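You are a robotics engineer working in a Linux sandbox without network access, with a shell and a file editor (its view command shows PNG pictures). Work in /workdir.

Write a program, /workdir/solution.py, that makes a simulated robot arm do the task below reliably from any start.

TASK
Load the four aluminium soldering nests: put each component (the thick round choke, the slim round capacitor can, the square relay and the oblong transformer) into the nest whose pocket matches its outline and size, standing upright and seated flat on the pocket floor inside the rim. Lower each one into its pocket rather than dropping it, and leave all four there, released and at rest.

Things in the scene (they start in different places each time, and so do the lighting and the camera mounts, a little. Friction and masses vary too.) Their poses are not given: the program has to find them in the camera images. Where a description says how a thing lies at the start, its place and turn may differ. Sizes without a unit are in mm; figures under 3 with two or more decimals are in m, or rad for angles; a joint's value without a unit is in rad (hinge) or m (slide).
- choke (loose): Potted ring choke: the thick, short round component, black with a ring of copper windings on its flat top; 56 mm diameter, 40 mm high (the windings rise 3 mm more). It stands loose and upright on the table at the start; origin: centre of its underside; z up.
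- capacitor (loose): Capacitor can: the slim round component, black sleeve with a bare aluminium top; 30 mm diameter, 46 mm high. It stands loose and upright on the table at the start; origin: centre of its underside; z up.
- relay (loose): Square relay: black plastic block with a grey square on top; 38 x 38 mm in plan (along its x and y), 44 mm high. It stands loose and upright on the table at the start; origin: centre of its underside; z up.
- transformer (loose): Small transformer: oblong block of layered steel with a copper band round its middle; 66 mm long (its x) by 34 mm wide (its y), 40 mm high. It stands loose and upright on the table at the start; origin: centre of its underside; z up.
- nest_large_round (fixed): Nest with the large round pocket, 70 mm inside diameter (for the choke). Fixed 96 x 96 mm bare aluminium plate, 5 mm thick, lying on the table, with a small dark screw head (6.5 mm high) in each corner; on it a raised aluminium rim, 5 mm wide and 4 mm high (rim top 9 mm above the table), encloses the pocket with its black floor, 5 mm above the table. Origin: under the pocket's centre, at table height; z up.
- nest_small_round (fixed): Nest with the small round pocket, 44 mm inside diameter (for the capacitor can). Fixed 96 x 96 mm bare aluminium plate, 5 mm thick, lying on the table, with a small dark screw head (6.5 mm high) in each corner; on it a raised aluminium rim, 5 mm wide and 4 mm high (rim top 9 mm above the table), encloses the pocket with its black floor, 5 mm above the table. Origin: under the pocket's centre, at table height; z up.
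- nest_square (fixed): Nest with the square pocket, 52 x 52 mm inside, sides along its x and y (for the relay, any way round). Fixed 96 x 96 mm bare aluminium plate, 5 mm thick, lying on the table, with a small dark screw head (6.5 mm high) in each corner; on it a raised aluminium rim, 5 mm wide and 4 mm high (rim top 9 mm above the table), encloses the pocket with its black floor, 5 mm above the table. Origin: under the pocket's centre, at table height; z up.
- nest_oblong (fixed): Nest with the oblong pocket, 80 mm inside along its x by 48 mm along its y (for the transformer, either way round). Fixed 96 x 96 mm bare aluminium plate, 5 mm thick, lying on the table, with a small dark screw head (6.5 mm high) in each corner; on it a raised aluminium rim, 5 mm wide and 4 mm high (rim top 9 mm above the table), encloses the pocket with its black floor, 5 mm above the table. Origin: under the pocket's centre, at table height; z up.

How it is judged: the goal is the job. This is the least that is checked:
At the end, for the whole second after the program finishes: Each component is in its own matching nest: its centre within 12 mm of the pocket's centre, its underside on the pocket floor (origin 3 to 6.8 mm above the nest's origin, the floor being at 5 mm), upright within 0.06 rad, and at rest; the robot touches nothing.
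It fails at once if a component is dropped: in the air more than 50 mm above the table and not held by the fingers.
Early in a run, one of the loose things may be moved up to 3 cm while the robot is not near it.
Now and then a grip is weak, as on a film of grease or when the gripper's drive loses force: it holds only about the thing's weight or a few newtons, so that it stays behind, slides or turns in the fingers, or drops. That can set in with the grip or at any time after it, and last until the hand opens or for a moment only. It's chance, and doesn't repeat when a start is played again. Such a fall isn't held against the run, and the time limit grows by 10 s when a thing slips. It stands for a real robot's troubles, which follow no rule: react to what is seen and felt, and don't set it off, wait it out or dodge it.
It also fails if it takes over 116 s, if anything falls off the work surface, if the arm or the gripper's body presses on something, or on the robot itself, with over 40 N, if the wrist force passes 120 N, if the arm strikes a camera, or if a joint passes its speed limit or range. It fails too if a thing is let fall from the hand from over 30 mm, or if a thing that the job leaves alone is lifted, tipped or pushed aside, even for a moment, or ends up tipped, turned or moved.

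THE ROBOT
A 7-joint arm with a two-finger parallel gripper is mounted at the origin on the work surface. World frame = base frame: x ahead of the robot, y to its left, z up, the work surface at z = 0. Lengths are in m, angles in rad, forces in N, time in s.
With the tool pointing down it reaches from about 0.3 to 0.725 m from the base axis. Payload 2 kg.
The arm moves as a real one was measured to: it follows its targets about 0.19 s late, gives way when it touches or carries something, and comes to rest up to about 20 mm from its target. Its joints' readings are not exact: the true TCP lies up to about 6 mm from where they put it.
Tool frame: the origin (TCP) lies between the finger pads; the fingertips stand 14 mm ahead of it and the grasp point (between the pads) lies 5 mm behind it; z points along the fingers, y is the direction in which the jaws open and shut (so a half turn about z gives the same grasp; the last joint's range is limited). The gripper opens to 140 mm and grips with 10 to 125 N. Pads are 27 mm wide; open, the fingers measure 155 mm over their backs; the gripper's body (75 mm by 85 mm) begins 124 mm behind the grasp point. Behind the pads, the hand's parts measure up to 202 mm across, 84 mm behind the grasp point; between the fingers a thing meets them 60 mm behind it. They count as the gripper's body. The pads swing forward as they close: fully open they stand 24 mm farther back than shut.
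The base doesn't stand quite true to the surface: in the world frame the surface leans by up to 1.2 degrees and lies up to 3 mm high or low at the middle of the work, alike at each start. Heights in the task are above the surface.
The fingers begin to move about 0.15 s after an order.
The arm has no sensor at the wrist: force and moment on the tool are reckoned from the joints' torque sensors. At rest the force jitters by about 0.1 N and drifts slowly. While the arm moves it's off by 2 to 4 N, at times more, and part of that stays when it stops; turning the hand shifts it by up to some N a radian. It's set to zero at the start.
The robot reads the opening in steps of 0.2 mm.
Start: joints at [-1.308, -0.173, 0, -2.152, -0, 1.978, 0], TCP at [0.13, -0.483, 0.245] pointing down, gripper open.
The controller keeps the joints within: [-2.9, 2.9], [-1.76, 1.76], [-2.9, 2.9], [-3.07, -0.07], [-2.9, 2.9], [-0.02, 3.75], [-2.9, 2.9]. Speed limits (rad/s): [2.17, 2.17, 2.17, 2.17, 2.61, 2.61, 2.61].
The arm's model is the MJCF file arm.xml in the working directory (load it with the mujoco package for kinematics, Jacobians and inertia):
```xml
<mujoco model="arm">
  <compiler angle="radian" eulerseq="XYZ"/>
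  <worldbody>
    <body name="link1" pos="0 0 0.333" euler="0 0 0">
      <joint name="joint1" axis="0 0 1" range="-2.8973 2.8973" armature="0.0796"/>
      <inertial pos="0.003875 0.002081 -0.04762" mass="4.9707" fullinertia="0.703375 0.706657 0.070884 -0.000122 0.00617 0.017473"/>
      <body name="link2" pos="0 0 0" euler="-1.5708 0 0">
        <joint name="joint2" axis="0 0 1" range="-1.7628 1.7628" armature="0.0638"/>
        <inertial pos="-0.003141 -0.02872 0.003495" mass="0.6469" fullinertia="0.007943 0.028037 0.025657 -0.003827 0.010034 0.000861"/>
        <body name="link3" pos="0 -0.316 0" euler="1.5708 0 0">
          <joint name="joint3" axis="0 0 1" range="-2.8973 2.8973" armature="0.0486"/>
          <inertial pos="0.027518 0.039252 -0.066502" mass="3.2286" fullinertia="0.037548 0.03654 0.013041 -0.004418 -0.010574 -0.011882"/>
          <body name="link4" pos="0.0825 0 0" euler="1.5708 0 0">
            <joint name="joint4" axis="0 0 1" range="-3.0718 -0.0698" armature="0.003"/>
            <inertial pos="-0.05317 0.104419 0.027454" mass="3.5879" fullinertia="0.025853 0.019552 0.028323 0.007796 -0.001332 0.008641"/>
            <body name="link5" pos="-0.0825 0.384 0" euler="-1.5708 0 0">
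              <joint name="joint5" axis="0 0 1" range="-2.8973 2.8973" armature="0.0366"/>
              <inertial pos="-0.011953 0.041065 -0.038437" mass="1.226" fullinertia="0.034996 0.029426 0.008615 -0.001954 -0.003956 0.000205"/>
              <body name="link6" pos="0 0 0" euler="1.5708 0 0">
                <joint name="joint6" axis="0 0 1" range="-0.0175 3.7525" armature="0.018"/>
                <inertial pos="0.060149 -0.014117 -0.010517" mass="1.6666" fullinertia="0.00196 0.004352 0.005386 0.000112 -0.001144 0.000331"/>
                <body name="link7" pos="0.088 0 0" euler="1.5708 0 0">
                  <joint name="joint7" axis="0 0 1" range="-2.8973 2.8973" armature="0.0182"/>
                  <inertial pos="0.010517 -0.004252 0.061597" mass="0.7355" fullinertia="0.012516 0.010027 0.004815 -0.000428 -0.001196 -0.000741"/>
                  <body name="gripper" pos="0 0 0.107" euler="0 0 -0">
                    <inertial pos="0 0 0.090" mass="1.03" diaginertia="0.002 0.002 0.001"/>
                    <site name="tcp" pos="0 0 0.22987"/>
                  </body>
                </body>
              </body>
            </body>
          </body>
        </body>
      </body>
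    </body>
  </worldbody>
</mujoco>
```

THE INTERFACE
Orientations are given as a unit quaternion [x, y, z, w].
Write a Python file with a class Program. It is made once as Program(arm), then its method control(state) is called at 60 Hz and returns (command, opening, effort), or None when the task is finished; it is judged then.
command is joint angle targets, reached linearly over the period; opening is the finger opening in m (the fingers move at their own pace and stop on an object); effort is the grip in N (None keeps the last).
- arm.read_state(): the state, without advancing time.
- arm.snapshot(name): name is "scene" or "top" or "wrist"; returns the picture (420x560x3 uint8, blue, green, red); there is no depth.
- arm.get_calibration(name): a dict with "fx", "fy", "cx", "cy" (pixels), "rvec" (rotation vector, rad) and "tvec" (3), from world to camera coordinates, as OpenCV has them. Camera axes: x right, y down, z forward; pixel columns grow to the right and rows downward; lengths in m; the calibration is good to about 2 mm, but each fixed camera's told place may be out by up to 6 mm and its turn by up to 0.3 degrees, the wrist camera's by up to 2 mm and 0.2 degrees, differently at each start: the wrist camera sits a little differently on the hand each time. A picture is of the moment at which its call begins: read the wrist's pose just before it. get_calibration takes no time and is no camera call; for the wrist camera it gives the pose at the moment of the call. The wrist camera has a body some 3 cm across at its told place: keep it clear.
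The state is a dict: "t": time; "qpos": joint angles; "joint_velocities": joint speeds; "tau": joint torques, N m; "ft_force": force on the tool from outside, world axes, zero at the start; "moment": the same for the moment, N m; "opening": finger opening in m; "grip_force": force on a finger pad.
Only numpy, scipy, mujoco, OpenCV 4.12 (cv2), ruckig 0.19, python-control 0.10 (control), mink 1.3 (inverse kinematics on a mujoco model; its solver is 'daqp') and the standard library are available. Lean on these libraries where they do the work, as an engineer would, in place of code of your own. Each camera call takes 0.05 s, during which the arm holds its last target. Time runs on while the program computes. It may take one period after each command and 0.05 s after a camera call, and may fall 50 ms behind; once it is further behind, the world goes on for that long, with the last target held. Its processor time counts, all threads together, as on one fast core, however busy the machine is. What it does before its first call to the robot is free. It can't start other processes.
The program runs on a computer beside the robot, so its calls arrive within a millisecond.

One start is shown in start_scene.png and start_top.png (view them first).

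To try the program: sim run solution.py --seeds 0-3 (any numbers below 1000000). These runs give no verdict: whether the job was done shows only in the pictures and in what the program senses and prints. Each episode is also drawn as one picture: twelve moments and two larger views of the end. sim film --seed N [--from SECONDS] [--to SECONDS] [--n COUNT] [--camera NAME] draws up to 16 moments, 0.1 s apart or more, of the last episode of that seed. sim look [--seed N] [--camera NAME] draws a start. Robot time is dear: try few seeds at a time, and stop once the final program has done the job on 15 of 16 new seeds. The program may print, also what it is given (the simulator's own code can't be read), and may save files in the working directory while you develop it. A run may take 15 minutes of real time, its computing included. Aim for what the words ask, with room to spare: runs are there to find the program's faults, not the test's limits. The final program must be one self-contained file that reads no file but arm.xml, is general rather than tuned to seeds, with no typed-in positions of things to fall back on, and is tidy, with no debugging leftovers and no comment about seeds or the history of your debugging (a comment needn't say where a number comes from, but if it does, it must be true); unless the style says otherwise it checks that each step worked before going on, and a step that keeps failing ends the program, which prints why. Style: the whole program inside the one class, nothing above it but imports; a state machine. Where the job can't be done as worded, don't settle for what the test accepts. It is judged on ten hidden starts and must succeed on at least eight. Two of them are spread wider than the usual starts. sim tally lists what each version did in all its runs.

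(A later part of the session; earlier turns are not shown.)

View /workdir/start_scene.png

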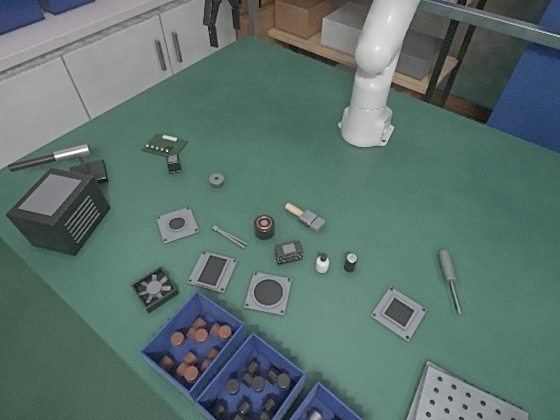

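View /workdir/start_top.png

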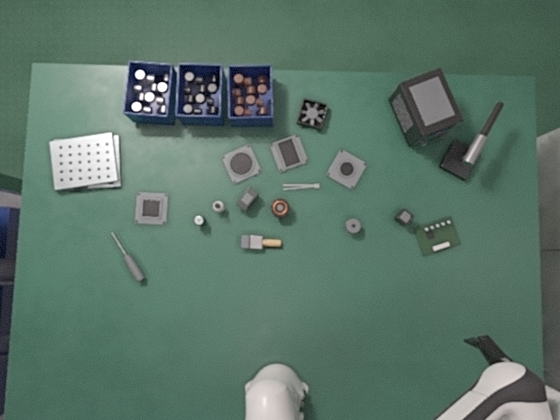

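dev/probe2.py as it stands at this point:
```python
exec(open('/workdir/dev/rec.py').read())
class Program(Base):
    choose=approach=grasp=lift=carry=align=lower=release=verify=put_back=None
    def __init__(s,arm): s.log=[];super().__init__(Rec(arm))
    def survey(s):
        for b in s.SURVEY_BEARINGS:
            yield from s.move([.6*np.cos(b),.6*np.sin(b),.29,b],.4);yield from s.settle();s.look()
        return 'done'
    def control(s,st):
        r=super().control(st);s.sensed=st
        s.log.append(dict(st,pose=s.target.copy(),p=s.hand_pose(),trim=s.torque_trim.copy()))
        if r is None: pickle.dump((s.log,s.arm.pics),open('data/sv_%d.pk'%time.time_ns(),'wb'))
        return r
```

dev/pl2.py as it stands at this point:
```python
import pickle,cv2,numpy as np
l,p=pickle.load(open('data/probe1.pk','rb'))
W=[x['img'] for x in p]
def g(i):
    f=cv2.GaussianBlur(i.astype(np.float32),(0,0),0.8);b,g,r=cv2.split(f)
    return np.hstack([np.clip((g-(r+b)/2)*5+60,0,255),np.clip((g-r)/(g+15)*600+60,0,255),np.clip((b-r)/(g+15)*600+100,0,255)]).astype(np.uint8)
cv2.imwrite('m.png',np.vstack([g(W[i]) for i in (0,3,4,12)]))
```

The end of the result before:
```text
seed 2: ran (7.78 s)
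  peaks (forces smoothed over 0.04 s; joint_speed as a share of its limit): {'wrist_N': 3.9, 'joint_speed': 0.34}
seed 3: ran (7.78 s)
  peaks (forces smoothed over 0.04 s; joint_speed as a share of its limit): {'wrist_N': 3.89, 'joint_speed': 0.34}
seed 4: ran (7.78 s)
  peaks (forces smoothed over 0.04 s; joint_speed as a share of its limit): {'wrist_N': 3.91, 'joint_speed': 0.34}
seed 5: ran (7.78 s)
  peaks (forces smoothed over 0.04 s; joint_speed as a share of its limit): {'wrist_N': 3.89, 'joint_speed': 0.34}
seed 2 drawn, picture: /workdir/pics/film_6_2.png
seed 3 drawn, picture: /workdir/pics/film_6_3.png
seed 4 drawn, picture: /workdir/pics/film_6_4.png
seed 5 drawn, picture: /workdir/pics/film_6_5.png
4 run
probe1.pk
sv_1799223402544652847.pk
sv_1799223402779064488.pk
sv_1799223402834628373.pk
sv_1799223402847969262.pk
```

```bash
cd /workdir; cat > dev/off.py <<'E'
exec(open('/workdir/dev/rec.py').read())
import cv2
np.set_printoptions(precision=1,suppress=True,linewidth=170)
class Stub:
    def __init__(s,p):s.p=p
    def read_state(s):return s.p['st']
    def get_calibration(s,n):return s.p['cal']
    def snapshot(s,n):return s.p['img']
class P(Base):
    pass
for n in 'survey choose approach grasp lift carry align lower release verify put_back'.split():
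    if not hasattr(P,n):setattr(P,n,lambda s:None)
def load(pics):
    pr=P(Stub(pics[0]));V=[]
    for p in pics: pr.arm.p=p;V.append(pr.look());V[-1]['img']=p['img']
    return pr,V
def draw(pr,v,poses,k=1):
    im=v['img'].copy();im[v['clear']<.5,2]=110;im=cv2.resize(im,None,fx=k,fy=k,interpolation=cv2.INTER_CUBIC)
    for n,p in poses.items():
        for u in pr.project(v,pr.placed(pr.shapes[n]['points'],p)): cv2.circle(im,tuple(int(round((x+.5)*k-.5)) for x in np.clip(u,-9e3,9e3)),0,(0,255,255),-1)
    return im
mm=lambda p:np.array(p)*[1e3,1e3,1e3,57.3]
E
cat > dev/t1.py <<'E'
exec(open('/workdir/dev/off.py').read())
rows=[]
for f in sorted(glob.glob('data/sv_*')):
    l,pics=pickle.load(open(f,'rb'));pr,V=load(pics);poses={}
    e=np.array([x['p'] for x in l])[6:]-np.array([x['pose'] for x in l])[:-6];print(f,abs(e).max(0)*1e3,l[-1]['trim'])
    t=time.process_time()
    for n in pr.shapes:
        c=pr.search(n,V,np.array([.52,0,0]),np.array([.24,.5]),.0025,4)
        F=[pr.fit(n,V,p,.02) for p in c]
        print(n,*['%s %.2f'%(mm(p),q) for p,q in F]);poses[n]=max(F,key=lambda x:x[1])[0]
        print('       ',*['%s %.2f'%(mm(p-poses[n]),q) for p,q in [pr.fit(n,[v],poses[n],.02) for v in V] if q>0])
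    print(time.process_time()-t)
    rows.append(np.hstack([draw(pr,v,poses) for v in V[1:]]))
cv2.imwrite('m.png',np.vstack(rows))
E
python dev/t1.py
```

View /workdir/m.png

```text
data/sv_1799223402544652847.pk [1.5 1.4 1.  5. ] [ 0.5 -0.3  0.4  0.3  0.  -0.1 -0.2]
choke [570.2  25.7  -1.4   0. ] 0.31 [580.9  29.4  -1.8   0. ] 0.30 [559.1  25.3  -3.2  -0. ] 0.33 [ 489.5 -190.4   -0.2   -0. ] 0.17
        [ 1.   2.5 -4.  -0. ] 0.28 [  1.3   3.9 -11.3  -0. ] 0.64 [-0.3  0.6 -0.3 -0. ] 0.24 [-0.3 -3.6 -4.7  0. ] 0.10
transformer [597.8 504.3  -3.2  97.4] 0.76 [545.6 -82.6   2.4  35.2] 0.22 [ 488.  -188.7   -0.7   21.1] 0.18 [557.  -79.3  -5.3  60.9] 0.21
        [-0.3 -1.3  1.8 -0.1] 0.76
relay [422.1 195.7  -0.2  66.7] 0.28 [557.1 -80.1  -1.2  67.7] 0.19 [ 367.8 -323.6   -6.5   71.6] 0.16 [411.6 181.    6.2  60.2] 0.25
        [ 1.8  1.5 -0.5 15.4] 0.12 [-11.3  -0.6 -24.9   1.1] 0.56 [2.4 0.9 6.1 3.2] 0.77
capacitor [ 371.6 -328.6   -6.8   -0. ] 0.55 [ 362.7 -322.6   -3.8   -0. ] 0.47 [412.  190.3  -1.8  -0. ] 0.23 [554.6 -80.7   8.8  -0. ] 0.23
        [ 1.3  0.2 -2.4  0. ] 0.13 [ -3.5  -5.3 -12.2  -0. ] 0.99
nest_large_round [ 461.7 -370.6    5.9    2. ] 0.59 [ 474.5 -370.     6.8    2.1] 0.60 [ 609.1 -226.4    9.2   21.9] 0.25 [ 618.1 -223.     7.9   24. ] 0.21
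        [-3.1 -0.1 -2.7 -0.1] 0.36 [-0.2 -1.9 -2.9 -0. ] 0.90
nest_small_round [572.8 340.2   1.9  25.7] 0.54 [ 461.6 -370.5    6.5    2. ] 0.56 [ 474.5 -370.     6.7    2.1] 0.56 [562.1 335.    2.   25.5] 0.54
        [-0.7 -0.1 -2.3 -0.1] 0.39 [ 0. -0. -0.  0.] 0.74
nest_square [ 466.  -371.2    0.8    7.5] 0.22 [ 613.6 -227.1    5.5   21.4] 0.36 [572.6 339.8   2.1  25.6] 0.37 [ 625.9 -222.1    6.    21.5] 0.36
        [ 0.6  1.8 -1.8 -0.3] 0.43 [-2.8 -1.7 -0.1  0.3] 0.30 [-3.1  1.3  8.5  0.1] 0.64
nest_oblong [ 474.5 -370.     6.7   92.1] 0.45 [ 626.1 -223.     3.3   21.5] 0.42 [ 613.9 -224.5    8.9   21.6] 0.35 [ 461.5 -370.5    6.6    2.1] 0.46
        [ 0.4 -0.1 -3.4 -0.1] 0.63 [3.1 1.7 3.6 0.3] 0.35
7.722304828
data/sv_1799223402779064488.pk [1.5 1.4 1.  4.9] [ 0.5 -0.3  0.4  0.3  0.  -0.1 -0.1]
choke [ 510.  -201.2   -6.1   -0. ] 0.35 [ 498.1 -197.4   -1.8   -0. ] 0.33 [ 513.3 -186.5   -4.4   -0. ] 0.33 [599.  484.1   3.1   0. ] 0.20
        [ 1.2  2.6 -5.4  0. ] 0.26 [ 0.1 -1.4 -8.3  0. ] 0.64 [0.2 2.  0.6 0. ] 0.20
transformer [594.1 498.2   1.4  97.3] 0.71 [353.8 264.5   1.1  43.3] 0.36 [422.6  72.8  -3.2 113.3] 0.32 [ 462.6 -262.    -1.6   28.1] 0.20
        [-0.  -0.2  0.3 -0.1] 0.71
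relay [368.9 277.8   3.2  41.8] 0.52 [360.6 269.4   4.5  42.4] 0.50 [597.6 477.4  -0.5   7.7] 0.29 [419.  384.   -7.5  28.6] 0.21
        [ -8.9   7.4 -27.9   0.7] 0.28 [ -0.5  -3.1 -20.3  -0.8] 0.75
capacitor [369.7 276.8   5.5   0. ] 0.29 [592.7 476.7  -2.4  -0. ] 0.32 [ 434.2 -182.8   -2.8   -0. ] 0.39 [360.6 270.    4.5   0. ] 0.26
        [-1.8  1.  -0.2  0. ] 0.09 [ -2.   -1.6 -14.8   0. ] 1.00 [-2.8  0.   0.9  0. ] 0.14
nest_large_round [ 628.3 -260.4   -4.5   76.2] 0.29 [671.2 -96.9   1.4   6. ] 0.40 [686.7 -95.4   1.4   6.1] 0.42 [701.1 -93.8   1.5   6.1] 0.41
        [-1.4  3.4 -6.3 -0.1] 0.37 [ 0.9 -0.3 -2.   0.3] 0.65 [3.3 2.4 3.5 0.1] 0.35
nest_small_round [492.3 195.3  -3.5   1.6] 0.43 [686.8 -95.3   1.4   6.1] 0.48 [ 622.3 -258.9   -4.3   76.3] 0.41 [671.2 -96.9   1.4   6. ] 0.47
        [ 4.5  4.  -6.2 -0. ] 0.38 [ 0.7 -0.4 -1.7  0.3] 0.76 [-4.3  1.7  3.8  0.2] 0.38
nest_square [ 622.4 -258.9   -4.6   76.4] 0.53 [ 635.8 -262.2   -4.8   76.3] 0.50 [686.8 -95.3   1.4   6.2] 0.42 [ 608.5 -255.5   -4.8   76. ] 0.53
        [-4.3  1.   0.8 -0.7] 0.50 [-1.5  0.5  5.1 -0.3] 0.97 [ 3.   7.1  9.5 -0.5] 0.56
nest_oblong [686.8 -95.3   1.3   6.1] 0.57 [ 622.1 -258.8   -3.9  166.3] 0.50 [701.1 -93.8   1.2   6. ] 0.59 [671.2 -96.9   1.3   6. ] 0.51
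        [ 7.8  5.  -7.3  0.3] 0.35 [-2.9 -0.7 -2.2  0.4] 0.61 [-0.8  1.   1.9  0.1] 0.98
7.9949255789999985
data/sv_1799223402834628373.pk [1.5 1.4 1.  5. ] [ 0.5 -0.3  0.4  0.3  0.  -0.1 -0.1]
choke [514.9 349.2  -0.6   0. ] 0.46 [503.5 346.   -2.3   0. ] 0.47 [ 487.3 -328.8    2.5    0. ] 0.22 [600.7 499.7 -13.1  -0. ] 0.20
        [-0.1  4.2 -8.4 -0. ] 0.69 [ 1.   0.5 -1.1 -0. ] 0.20
transformer [ 489.8 -337.9   -6.4  148.4] 0.42 [ 478.1 -330.4   -5.5  149.1] 0.41 [595.  504.9  -5.8  96.8] 0.68 [502.8 137.7   1.4  72.2] 0.23
        [ 0.5  2.7 -3.6  0.4] 0.68
relay [510.4 344.5  -1.5  -1.2] 0.36 [ 478.  -330.7   -9.1   56.4] 0.37 [ 489.4 -338.3  -13.    50. ] 0.35 [591.8 484.8  -3.    7.1] 0.24
        [  2.1   0.7 -11.4  -0.6] 0.48 [ -3.2 -16.2 -41.2   2.3] 0.40
capacitor [592.4 482.2  -7.7  -0. ] 0.39 [504.5 126.7   2.5  -0. ] 0.25 [498.4 102.1   1.8  -0. ] 0.26 [407.3 420.8  -3.5   0. ] 0.30
        [ 1.2  5.6 -7.3 -0. ] 0.39
nest_large_round [ 501.4 -230.4   -0.9   78.3] 0.43 [ 490.2 -228.3   -0.5   78.3] 0.50 [ 479.  -225.9   -0.6   78.3] 0.48 [658.4 137.9  -5.7  -2.1] 0.26
        [-2.4 -0.   1.8 -0.3] 0.40 [ 0.1 -0.2  2.   0.2] 1.00 [ 3.2  8.3 10.6  0.5] 0.41
nest_small_round [641.6 306.6   1.6  22.3] 0.55 [629.3 301.5   1.7  22.3] 0.49 [651.  138.2  -5.2  -1.8] 0.35 [638.7 138.7  -5.4  -2. ] 0.35
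        [-4.6 -6.2  6.5  0.2] 0.30 [-0.5 -0.8  2.   0.1] 1.00 [-0.6  3.3  9.2  0.3] 0.56
nest_square [651.1 138.2  -5.2  -1.6] 0.42 [638.5 138.5  -5.5  -2. ] 0.37 [ 651.6 -101.1   -9.6   64.2] 0.52 [665.6 137.7  -5.2  -2. ] 0.31
        [-6.3 -2.2  6.1 -0.6] 0.44 [-3.2 -0.7  9.5 -0.3] 1.00 [-0.1  6.6 16.3 -0.2] 0.54
nest_oblong [651.8 137.9  -6.1  -2. ] 0.55 [638.8 138.3  -6.2  -2. ] 0.54 [665.2 137.5  -6.3  -1.5] 0.48 [ 650.4 -100.6   -9.4  154.2] 0.42
        [-4.9 -4.7  8.1 -0.5] 0.52 [-3.  -0.7  8.8 -0.3] 1.00 [-5.9  7.4 14.8 -0.3] 0.49
8.289767779999998
data/sv_1799223402847969262.pk [1.5 1.4 1.  5. ] [ 0.5 -0.3  0.4  0.3  0.  -0.1 -0.1]
choke [494.8 109.9  -3.    0. ] 0.39 [486.7 109.8  -1.7   0. ] 0.36 [349.5 331.3  -1.9   0. ] 0.23 [605.2 492.6  -2.6  -0. ] 0.26
        [-0.   4.6 -8.6  0. ] 0.70 [ 2.1 -0.1 18.1 -0. ] 0.19 [ 4.4  1.3 -1.6  0. ] 0.67
transformer [588.5  83.6   2.8  61.4] 0.29 [595.3 501.3  -0.6  97.3] 0.74 [586.2  73.9   1.2  58.9] 0.26 [370.8 327.4  -0.7  13.4] 0.39
        [-0.1 -0.6  0.9 -0.1] 0.75
relay [356.  324.9  -5.   11.3] 0.48 [345.1 322.7  -4.7  12.8] 0.47 [491.  107.9  -3.7   2.7] 0.40 [597.8 484.2  -1.    7.6] 0.36
        [ -8.2   7.4 -18.2   1.8] 0.41 [ 2.2  1.7 18.6  0.9] 0.64
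capacitor [352.6 320.3   5.7   0. ] 0.32 [ 358.2 -355.6   -3.7    0. ] 0.47 [ 348.2 -349.    -4.2   -0. ] 0.49 [359.3 324.7  -0.5  -0. ] 0.26
        [ -1.7   0.1 -20.   -0. ] 1.00 [-5.9  0.4 -0.3  0. ] 0.07
nest_large_round [575.  372.5  -4.   13.4] 0.37 [561.9 369.3  -3.8  13.6] 0.40 [ 559.5 -324.7    0.9   17.7] 0.21 [661.1 -63.9   1.   28.7] 0.35
        [-0.6 -3.8 10.   0.2] 0.73 [-8.7 -0.2 14.2 -0.6] 0.31
nest_small_round [699.6 177.1  -3.2   8. ] 0.39 [574.9 372.5  -3.9  13.5] 0.34 [684.8 175.   -3.1   6.4] 0.43 [561.9 369.3  -3.8  13.6] 0.39
        [-5.   1.2 -3.9 -0. ] 0.24 [-2.3 -1.1  7.6 -0.1] 1.00 [-2.5  7.1 15.1  0.1] 0.48
nest_square [576.5 374.   -3.9  15.3] 0.59 [561.8 370.5  -4.7  14. ] 0.56 [697.6 176.4  -3.1   6.5] 0.29 [ 553.  -327.8    4.4   24.1] 0.24
        [ 2.1 -3.9  8.9 -1.8] 0.55 [-5.5 -0.8 14.1 -2. ] 0.99
nest_oblong [575.3 372.3  -2.4  14.4] 0.41 [561.6 369.1   0.   13.3] 0.44 [ 553.2 -321.9   -2.2   26.1] 0.42 [549.7 366.2  -3.7  13.2] 0.34
        [-0.4 -4.   6.9  0.7] 0.70 [-3.5  1.   8.8 -0.2] 0.50
8.365346716000001
```

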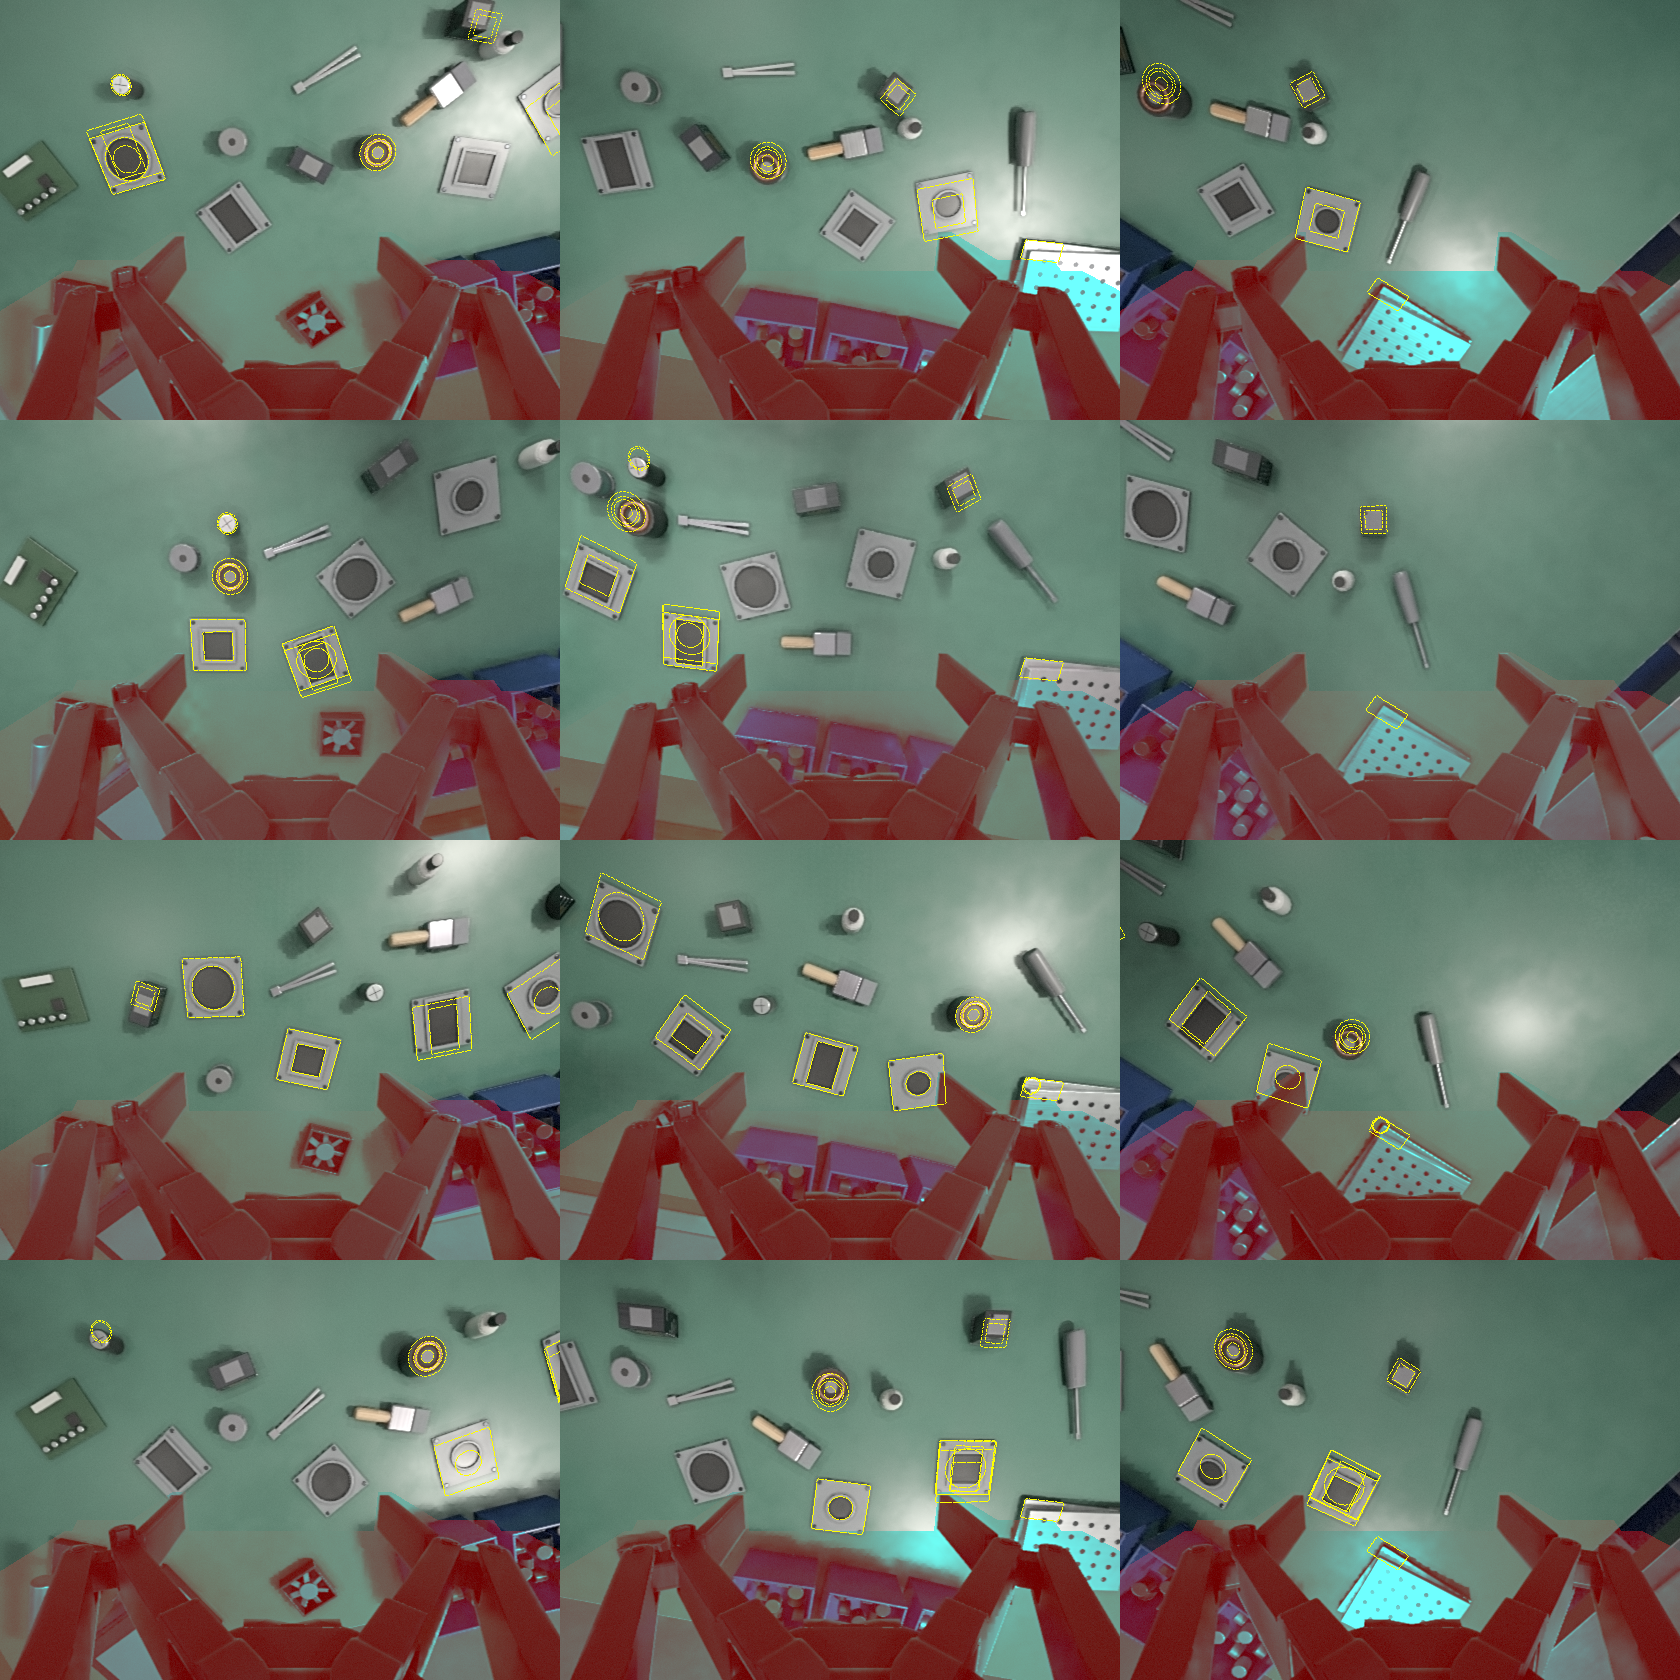

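```bash
cd /workdir; cat > dev/t2.py <<'E'
exec(open('/workdir/dev/off.py').read())
out=[]
for f in ['data/probe1.pk']+sorted(glob.glob('data/sv_*')):
    l,pics=pickle.load(open(f,'rb'));pics=[p for p in pics if p['name']=='wrist'];pr,V=load(pics);print(f);obs=[]
    for n in pr.POCKETS:
        for i,v in enumerate(V):
            p,q=pr.locate(n,[v],np.array([.56,0,0]),np.array([.18,.45]),.003,.02)
            if q>.8:
                p0=pr.fit(n,[v],np.r_[p[:2],0,p[3]],1e-5)
                print(n,i,mm(p),round(q,2),mm(p0[0]),round(p0[1],2),v['eye']*1e3,pr.project(v,p[:3]));obs.append((n,i,p))
    out.append((f,obs))
pickle.dump(out,open('data/obs.pk','wb'))
E
python dev/t2.py
```

```text
data/probe1.pk
nest_large_round 0 [ 564.8 -342.2   -6.5   27.9] 0.85 [ 566.5 -337.4   -0.    29.5] 0.44 [ 103.8 -409.3  453.2] [565.4 179.3]
nest_large_round 2 [527.5 308.9   4.8  79.1] 0.99 [527.8 312.2   0.   79.2] 0.95 [473.5  -7.4 452.1] [477.4 180.5]
nest_large_round 3 [537.  314.4   9.8  79. ] 0.98 [539.4 315.8  -0.   81. ] 0.76 [418.4 241.  453. ] [317.  217.8]
nest_large_round 4 [535.7 317.1   5.6  79.2] 1.0 [536.7 317.8   0.   79.4] 0.88 [422.8 243.2 326.2] [336.9 247.7]
nest_large_round 5 [535.8 317.    5.3  79.2] 0.99 [536.8 317.7   0.   79.3] 0.78 [421.1 244.1 330.2] [335.2 242.1]
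nest_large_round 6 [530.6 312.9   6.4  79.2] 0.94 [531.3 316.4   0.   78.8] 0.73 [473.  114.2 329. ] [449.4 193.6]
nest_large_round 7 [525.1 313.1   4.8  79.2] 0.91 [526.8 317.2   0.   78.8] 0.87 [424.2  -5.5 327.4] [548.1 231.3]
nest_small_round 0 [ 565.3 -342.1   -7.2   27.9] 0.93 [ 564.4 -339.8   -0.    27.9] 0.31 [ 103.8 -409.3  453.2] [565.4 179.3]
nest_square 0 [ 564.3 -342.2   -5.7   27.7] 0.92 [ 558.9 -342.7   -0.    27.8] 0.94 [ 103.8 -409.3  453.2] [565.6 179.3]
nest_square 1 [ 582.  -355.6   -1.2   28.6] 0.89 [ 581.6 -355.4   -0.    28.5] 0.89 [ 420.6 -251.7  451.7] [213.8 240.7]
nest_square 2 [ 592.4 -352.2    6.5   28.6] 0.87 [ 593.7 -356.3    0.    28.9] 0.75 [473.5  -7.4 452.1] [ 53.8 213.6]
nest_square 8 [ 589.5 -354.5    2.1   28.9] 0.86 [ 590.  -356.1    0.    28.9] 0.86 [ 519.5 -105.1  332. ] [ 58.6 203.7]
nest_square 10 [ 584.9 -353.4   -1.7   28.8] 1.0 [ 584.3 -353.1   -0.    28.8] 1.0 [ 468.1 -309.6  330.5] [171.5 187.9]
nest_oblong 0 [ 565.7 -342.    -7.7  118. ] 0.85 [ 568.6 -337.8   -0.   117.3] 0.4 [ 103.8 -409.3  453.2] [565.3 179.3]
nest_oblong 1 [609.6 109.3   0.9  17.2] 0.93 [609.9 110.    0.   17.2] 0.93 [ 420.6 -251.7  451.7] [495.9 252. ]
nest_oblong 2 [622.5 112.    1.1  17.5] 1.0 [622.9 112.2   0.   17.2] 1.0 [473.5  -7.4 452.1] [344.6 235.9]
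nest_oblong 8 [616.8 111.4   1.4  17.7] 0.97 [617.1 112.3   0.   17.7] 0.99 [ 519.5 -105.1  332. ] [456.3 225.6]
nest_oblong 11 [611.3 115.3   2.9  17.5] 0.87 [612.5 116.6   0.   17.5] 0.99 [464.4 -78.2 330.6] [481.1  11.3]
nest_oblong 12 [611.1 115.5   3.1  17.6] 0.9 [612.4 117.1   0.   17.6] 1.0 [464.8 -79.  310.6] [495.8  -0.4]
nest_oblong 13 [611.1 115.3   2.9  17.7] 0.94 [612.3 116.8   0.   17.7] 1.0 [471.7 -80.2 308.7] [492.   -4.7]
nest_oblong 14 [611.2 115.4   2.8  17.7] 0.94 [612.4 116.8   0.   17.7] 0.99 [472.1 -79.1 309.8] [490.1  -3.5]
nest_oblong 15 [611.3 115.5   2.6  17.7] 0.94 [612.4 116.8   0.   17.7] 0.99 [472.  -79.  310.9] [489.2  -2.9]
data/sv_1799223402544652847.pk
nest_large_round 0 [ 462.1 -370.6    2.     2. ] 0.97 [ 462.5 -370.8    0.     2.1] 0.99 [ 388.8 -347.6  500.2] [291.2 184. ]
nest_large_round 1 [ 474.3 -372.1    3.6    2.1] 0.89 [ 474.2 -373.1    0.     1.9] 0.96 [ 504.9 -129.2  500.2] [128.8 158.9]
nest_small_round 2 [562.2 334.5   2.7  25.7] 0.91 [562.4 335.5   0.   25.7] 0.91 [507.4 118.5 500.2] [385.6 203.3]
nest_small_round 3 [569.7 341.2  10.   25.7] 1.0 [572.7 341.7   0.   25. ] 0.84 [395.3 339.4 500.2] [208.  219.7]
nest_square 1 [627.2 191.2  -0.3  68.4] 0.86 [627.1 191.    0.   68.4] 0.85 [ 504.9 -129.2  500.2] [472.2 167.5]
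nest_square 2 [637.9 193.4   6.   68.7] 1.0 [639.5 194.3   0.   69. ] 1.0 [507.4 118.5 500.2] [296.7 225.8]
nest_square 3 [645.8 202.6   9.5  68.7] 1.0 [650.3 199.8   0.   69.2] 0.93 [395.3 339.4 500.2] [117.3 200.4]
nest_oblong 0 [ 605.  -225.5   -5.6   21.3] 1.0 [ 602.6 -226.8   -0.    21.3] 0.96 [ 388.8 -347.6  500.2] [406.6 189.7]
nest_oblong 1 [ 616.1 -228.4   -2.8   21.7] 0.95 [ 615.4 -227.9    0.    21.5] 0.95 [ 504.9 -129.2  500.2] [234.  217.4]
data/sv_1799223402779064488.pk
nest_large_round 0 [552.3   1.   -3.1  26.6] 0.97 [551.2  -1.1  -0.   26.6] 0.95 [ 388.8 -347.6  500.2] [504.5  72.6]
nest_large_round 1 [565.   -1.8   1.1  26.9] 1.0 [565.1  -1.5   0.   26.9] 1.0 [ 504.9 -129.2  500.2] [354.6 158.9]
nest_large_round 2 [577.9   1.1   2.4  27. ] 1.0 [578.2   0.6   0.   27.1] 1.0 [507.4 118.5 500.2] [196.1 166.4]
nest_large_round 3 [587.5  10.    6.2  27. ] 0.97 [589.7   5.9   0.   27.3] 0.98 [395.3 339.4 500.2] [38.5 94.8]
nest_small_round 1 [479.9 191.4   1.    1.1] 1.0 [479.9 192.    0.    1.1] 1.0 [ 504.9 -129.2  500.2] [465.3  76.9]
nest_small_round 2 [492.5 194.7   3.5   1.2] 1.0 [492.5 195.3   0.    1.3] 1.0 [507.4 118.5 500.2] [319.7 144.1]
nest_small_round 3 [502.4 203.    7.4   1.3] 1.0 [503.9 200.9   0.    1.6] 0.98 [395.3 339.4 500.2] [167.7 135.9]
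nest_square 0 [ 608.4 -255.5   -4.4   75.8] 0.99 [ 606.5 -256.2   -0.    75.7] 0.96 [ 388.8 -347.6  500.2] [394.1 202.3]
nest_square 1 [ 620.9 -258.3    0.7   76.1] 0.97 [ 621.  -258.4    0.    76.1] 0.96 [ 504.9 -129.2  500.2] [218.3 224.3]
nest_square 2 [ 633.3 -254.     4.6   75.9] 0.98 [ 634.7 -257.5    0.    75.8] 0.98 [507.4 118.5 500.2] [ 40.8 162.3]
nest_oblong 0 [674.4 -93.3  -4.4   6.1] 0.9 [671.9 -95.5  -0.    6.1] 0.87 [ 388.8 -347.6  500.2] [493.2 169.5]
nest_oblong 1 [688.3 -95.6  -2.2   6.4] 1.0 [687.3 -95.6  -0.    6.3] 0.98 [ 504.9 -129.2  500.2] [315.  238.1]
nest_oblong 2 [700.3 -92.7   3.2   6.2] 1.0 [701.5 -94.4   0.    6. ] 1.0 [507.4 118.5 500.2] [131.5 221.3]
data/sv_1799223402834628373.pk
nest_large_round 0 [ 479.  -225.9   -0.8   78.3] 1.0 [ 478.8 -226.1   -0.    78.2] 1.0 [ 388.8 -347.6  500.2] [363.7 134.2]
nest_large_round 1 [ 490.3 -228.5    1.6   78.6] 1.0 [ 490.2 -228.8    0.    78.5] 1.0 [ 504.9 -129.2  500.2] [213.5 147.6]
nest_large_round 2 [ 501.6 -225.3    5.5   78.4] 0.91 [ 501.5 -228.9    0.    78. ] 0.93 [507.4 118.5 500.2] [63.4 85.1]
nest_small_round 3 [648.4 313.2  11.3  22.5] 1.0 [653.  312.9   0.   22.4] 0.71 [395.3 339.4 500.2] [167.9 242. ]
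nest_square 0 [636.8 -99.   -3.5  63.6] 0.96 [ 635.1 -100.7   -0.    63.6] 0.93 [ 388.8 -347.6  500.2] [479.  155.2]
nest_square 1 [ 648.4 -101.8   -0.2   63.8] 1.0 [ 648.3 -101.8    0.    63.8] 1.0 [ 504.9 -129.2  500.2] [307.1 218.5]
nest_square 2 [658.5 -97.8   7.1  63.8] 0.95 [ 660.1 -100.8    0.    63.5] 0.86 [507.4 118.5 500.2] [130.6 198.5]
nest_oblong 1 [637.5 135.6  -1.7  -2.3] 0.96 [637.1 134.7  -0.   -2.4] 0.96 [ 504.9 -129.2  500.2] [439.8 181. ]
nest_oblong 2 [648.7 137.2   2.6  -2.3] 1.0 [649.5 137.2   0.   -2.3] 1.0 [507.4 118.5 500.2] [264.4 223.7]
nest_oblong 3 [656.8 145.    9.   -2.2] 0.97 [661.5 140.9   0.   -2.8] 0.91 [395.3 339.4 500.2] [ 85.6 183.1]
data/sv_1799223402847969262.pk
nest_large_round 0 [651.7 -57.7  -9.1  28.2] 0.8 [647.1 -62.   -0.   28.2] 0.73 [ 388.8 -347.6  500.2] [502.2 145.4]
nest_large_round 1 [661.  -63.9   1.3  28.7] 1.0 [661.3 -63.8   0.   28.8] 1.0 [ 504.9 -129.2  500.2] [329.6 220.5]
nest_large_round 2 [672.3 -59.8   8.1  28.7] 0.96 [674.9 -62.6  -0.   30.1] 0.91 [507.4 118.5 500.2] [151.1 211.3]
nest_small_round 2 [682.6 173.9   4.5   6.3] 1.0 [683.9 174.5   0.    6.2] 1.0 [507.4 118.5 500.2] [279.8 246.2]
nest_small_round 3 [689.7 183.   12.4   6.3] 0.98 [688.8 179.3   0.    6.2] 0.3 [395.3 339.4 500.2] [ 92.7 212.1]
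nest_square 2 [561.4 365.7   5.7  13.9] 0.99 [561.9 368.6   0.   13.2] 1.0 [507.4 118.5 500.2] [403.4 207.4]
nest_square 3 [571.  373.2  10.4  13.3] 0.99 [575.  374.2   0.   13.4] 0.93 [395.3 339.4 500.2] [221.8 231.8]
nest_oblong 0 [ 554.6 -321.6   -5.4   26. ] 0.93 [ 552.4 -322.    -0.    26.2] 0.86 [ 388.8 -347.6  500.2] [345.8 204.1]
nest_oblong 1 [ 566.1 -325.3   -0.2   26.5] 1.0 [ 566.1 -325.2    0.    26.5] 0.99 [ 504.9 -129.2  500.2] [173.1 203.7]
```

```bash
cd /workdir; cat > dev/ba.py <<'E'
exec(open('/workdir/dev/off.py').read())
import mujoco
from scipy.optimize import least_squares
from scipy.spatial.transform import Rotation as Ro
np.set_printoptions(precision=2)
m=mujoco.MjModel.from_xml_path('arm.xml');d=mujoco.MjData(m)
def fk(q): d.qpos[:]=q;mujoco.mj_kinematics(m,d);return d.site_xpos[0].copy(),d.site_xmat[0].reshape(3,3).copy()
O=[];keys={}
for r,(f,obs) in enumerate(pickle.load(open('data/obs.pk','rb'))):
    pics=[p for p in pickle.load(open(f,'rb'))[1] if p['name']=='wrist']
    for n,i,p in obs:
        if r==0 and (i==0 and n!='nest_square' or i>12):continue
        q=pics[i]['st']['qpos'];t,R=fk(q);c=pics[i]['cal'];Rc=Ro.from_rotvec(c['rvec']).as_matrix();eye=R.T@(-Rc.T@c['tvec']-t)
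        k=keys.setdefault((r,n),(len(keys),p))[0]
        O.append((r,k,q,R.T@(p[:3]+[0,0,.007]-t),R.T@[np.cos(p[3]),np.sin(p[3]),0],eye))
nr=r+1
def res(x,show=0):
    dq=x[:7];pl=x[7:10];sc=x[10];C=x[11:11+6*nr].reshape(-1,6);X=x[11+6*nr:].reshape(-1,3);o=[]
    for r,k,q,p,a,eye in O:
        t,R=fk(q+dq);Rm=Ro.from_rotvec(C[r,3:]).as_matrix();ray=Rm@(p-eye)*(1+sc)
        w=t+R@(eye+C[r,:3]+ray);ray=R@ray;z=pl[0]+pl[1]*(X[k,0]-.55)+pl[2]*X[k,1]+.007
        g=w+ray*(z-w[2])/ray[2];b=R@Rm@a
        o.append([*(g[:2]-X[k,:2])/.0005,(w[2]-z)/.002,((np.arctan2(b[1],b[0])-X[k,2]+.785)%1.57-.785)/.004])
    if show: print(np.std(o,0)*[.5,.5,2,4])
    return np.r_[np.ravel(o),dq/[1e-4,.02,.02,.02,.02,.02,.1],sc/.01,(C/[.001,.001,.001,.002,.002,.002]).ravel()]
x=np.r_[np.zeros(11+6*nr),np.ravel([p[[0,1,3]] for _,p in keys.values()])]
s=least_squares(res,x,loss='soft_l1',x_scale=1e-3);res(s.x,1)
sd=np.sqrt(np.diag(np.linalg.inv(s.jac.T@s.jac)))
print(s.x[:11]*1e3,sd[:11]*1e3,s.x[11:11+6*nr].reshape(-1,6)*1e3,sep='\n')
for o in O[::8]:print((fk(o[2]+s.x[:7])[0]-fk(o[2])[0])*1e3)
E
python dev/ba.py
```

```text
[0.11 0.16 1.77 3.11]
[ -0.    -0.33   2.92   0.43  13.45  -5.55  25.12   0.25 -10.59  14.16   6.25]
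[0.1  5.53 3.89 5.99 1.06 3.17 1.74 2.06 3.25 0.87 2.91]
[[-0.32 -1.62  0.58  0.55  0.36 -0.16]
 [-0.3   0.49 -0.34 -0.55 -0.22 -0.98]
 [-0.04 -0.82 -0.77  0.08 -0.09  1.76]
 [ 0.34  0.43  0.23 -0.04  1.04 -0.93]
 [ 0.53 -0.18  0.22  0.92  0.7   0.31]]
[-1.66  5.33 -0.08]
[-1.66  5.33 -0.08]
[ 2.58  5.56 -0.05]
[-0.27  6.12 -0.05]
[ 2.58  5.56 -0.05]
[-3.07  5.3  -0.05]
[ 2.58  5.56 -0.05]
[-0.27  6.12 -0.05]
```

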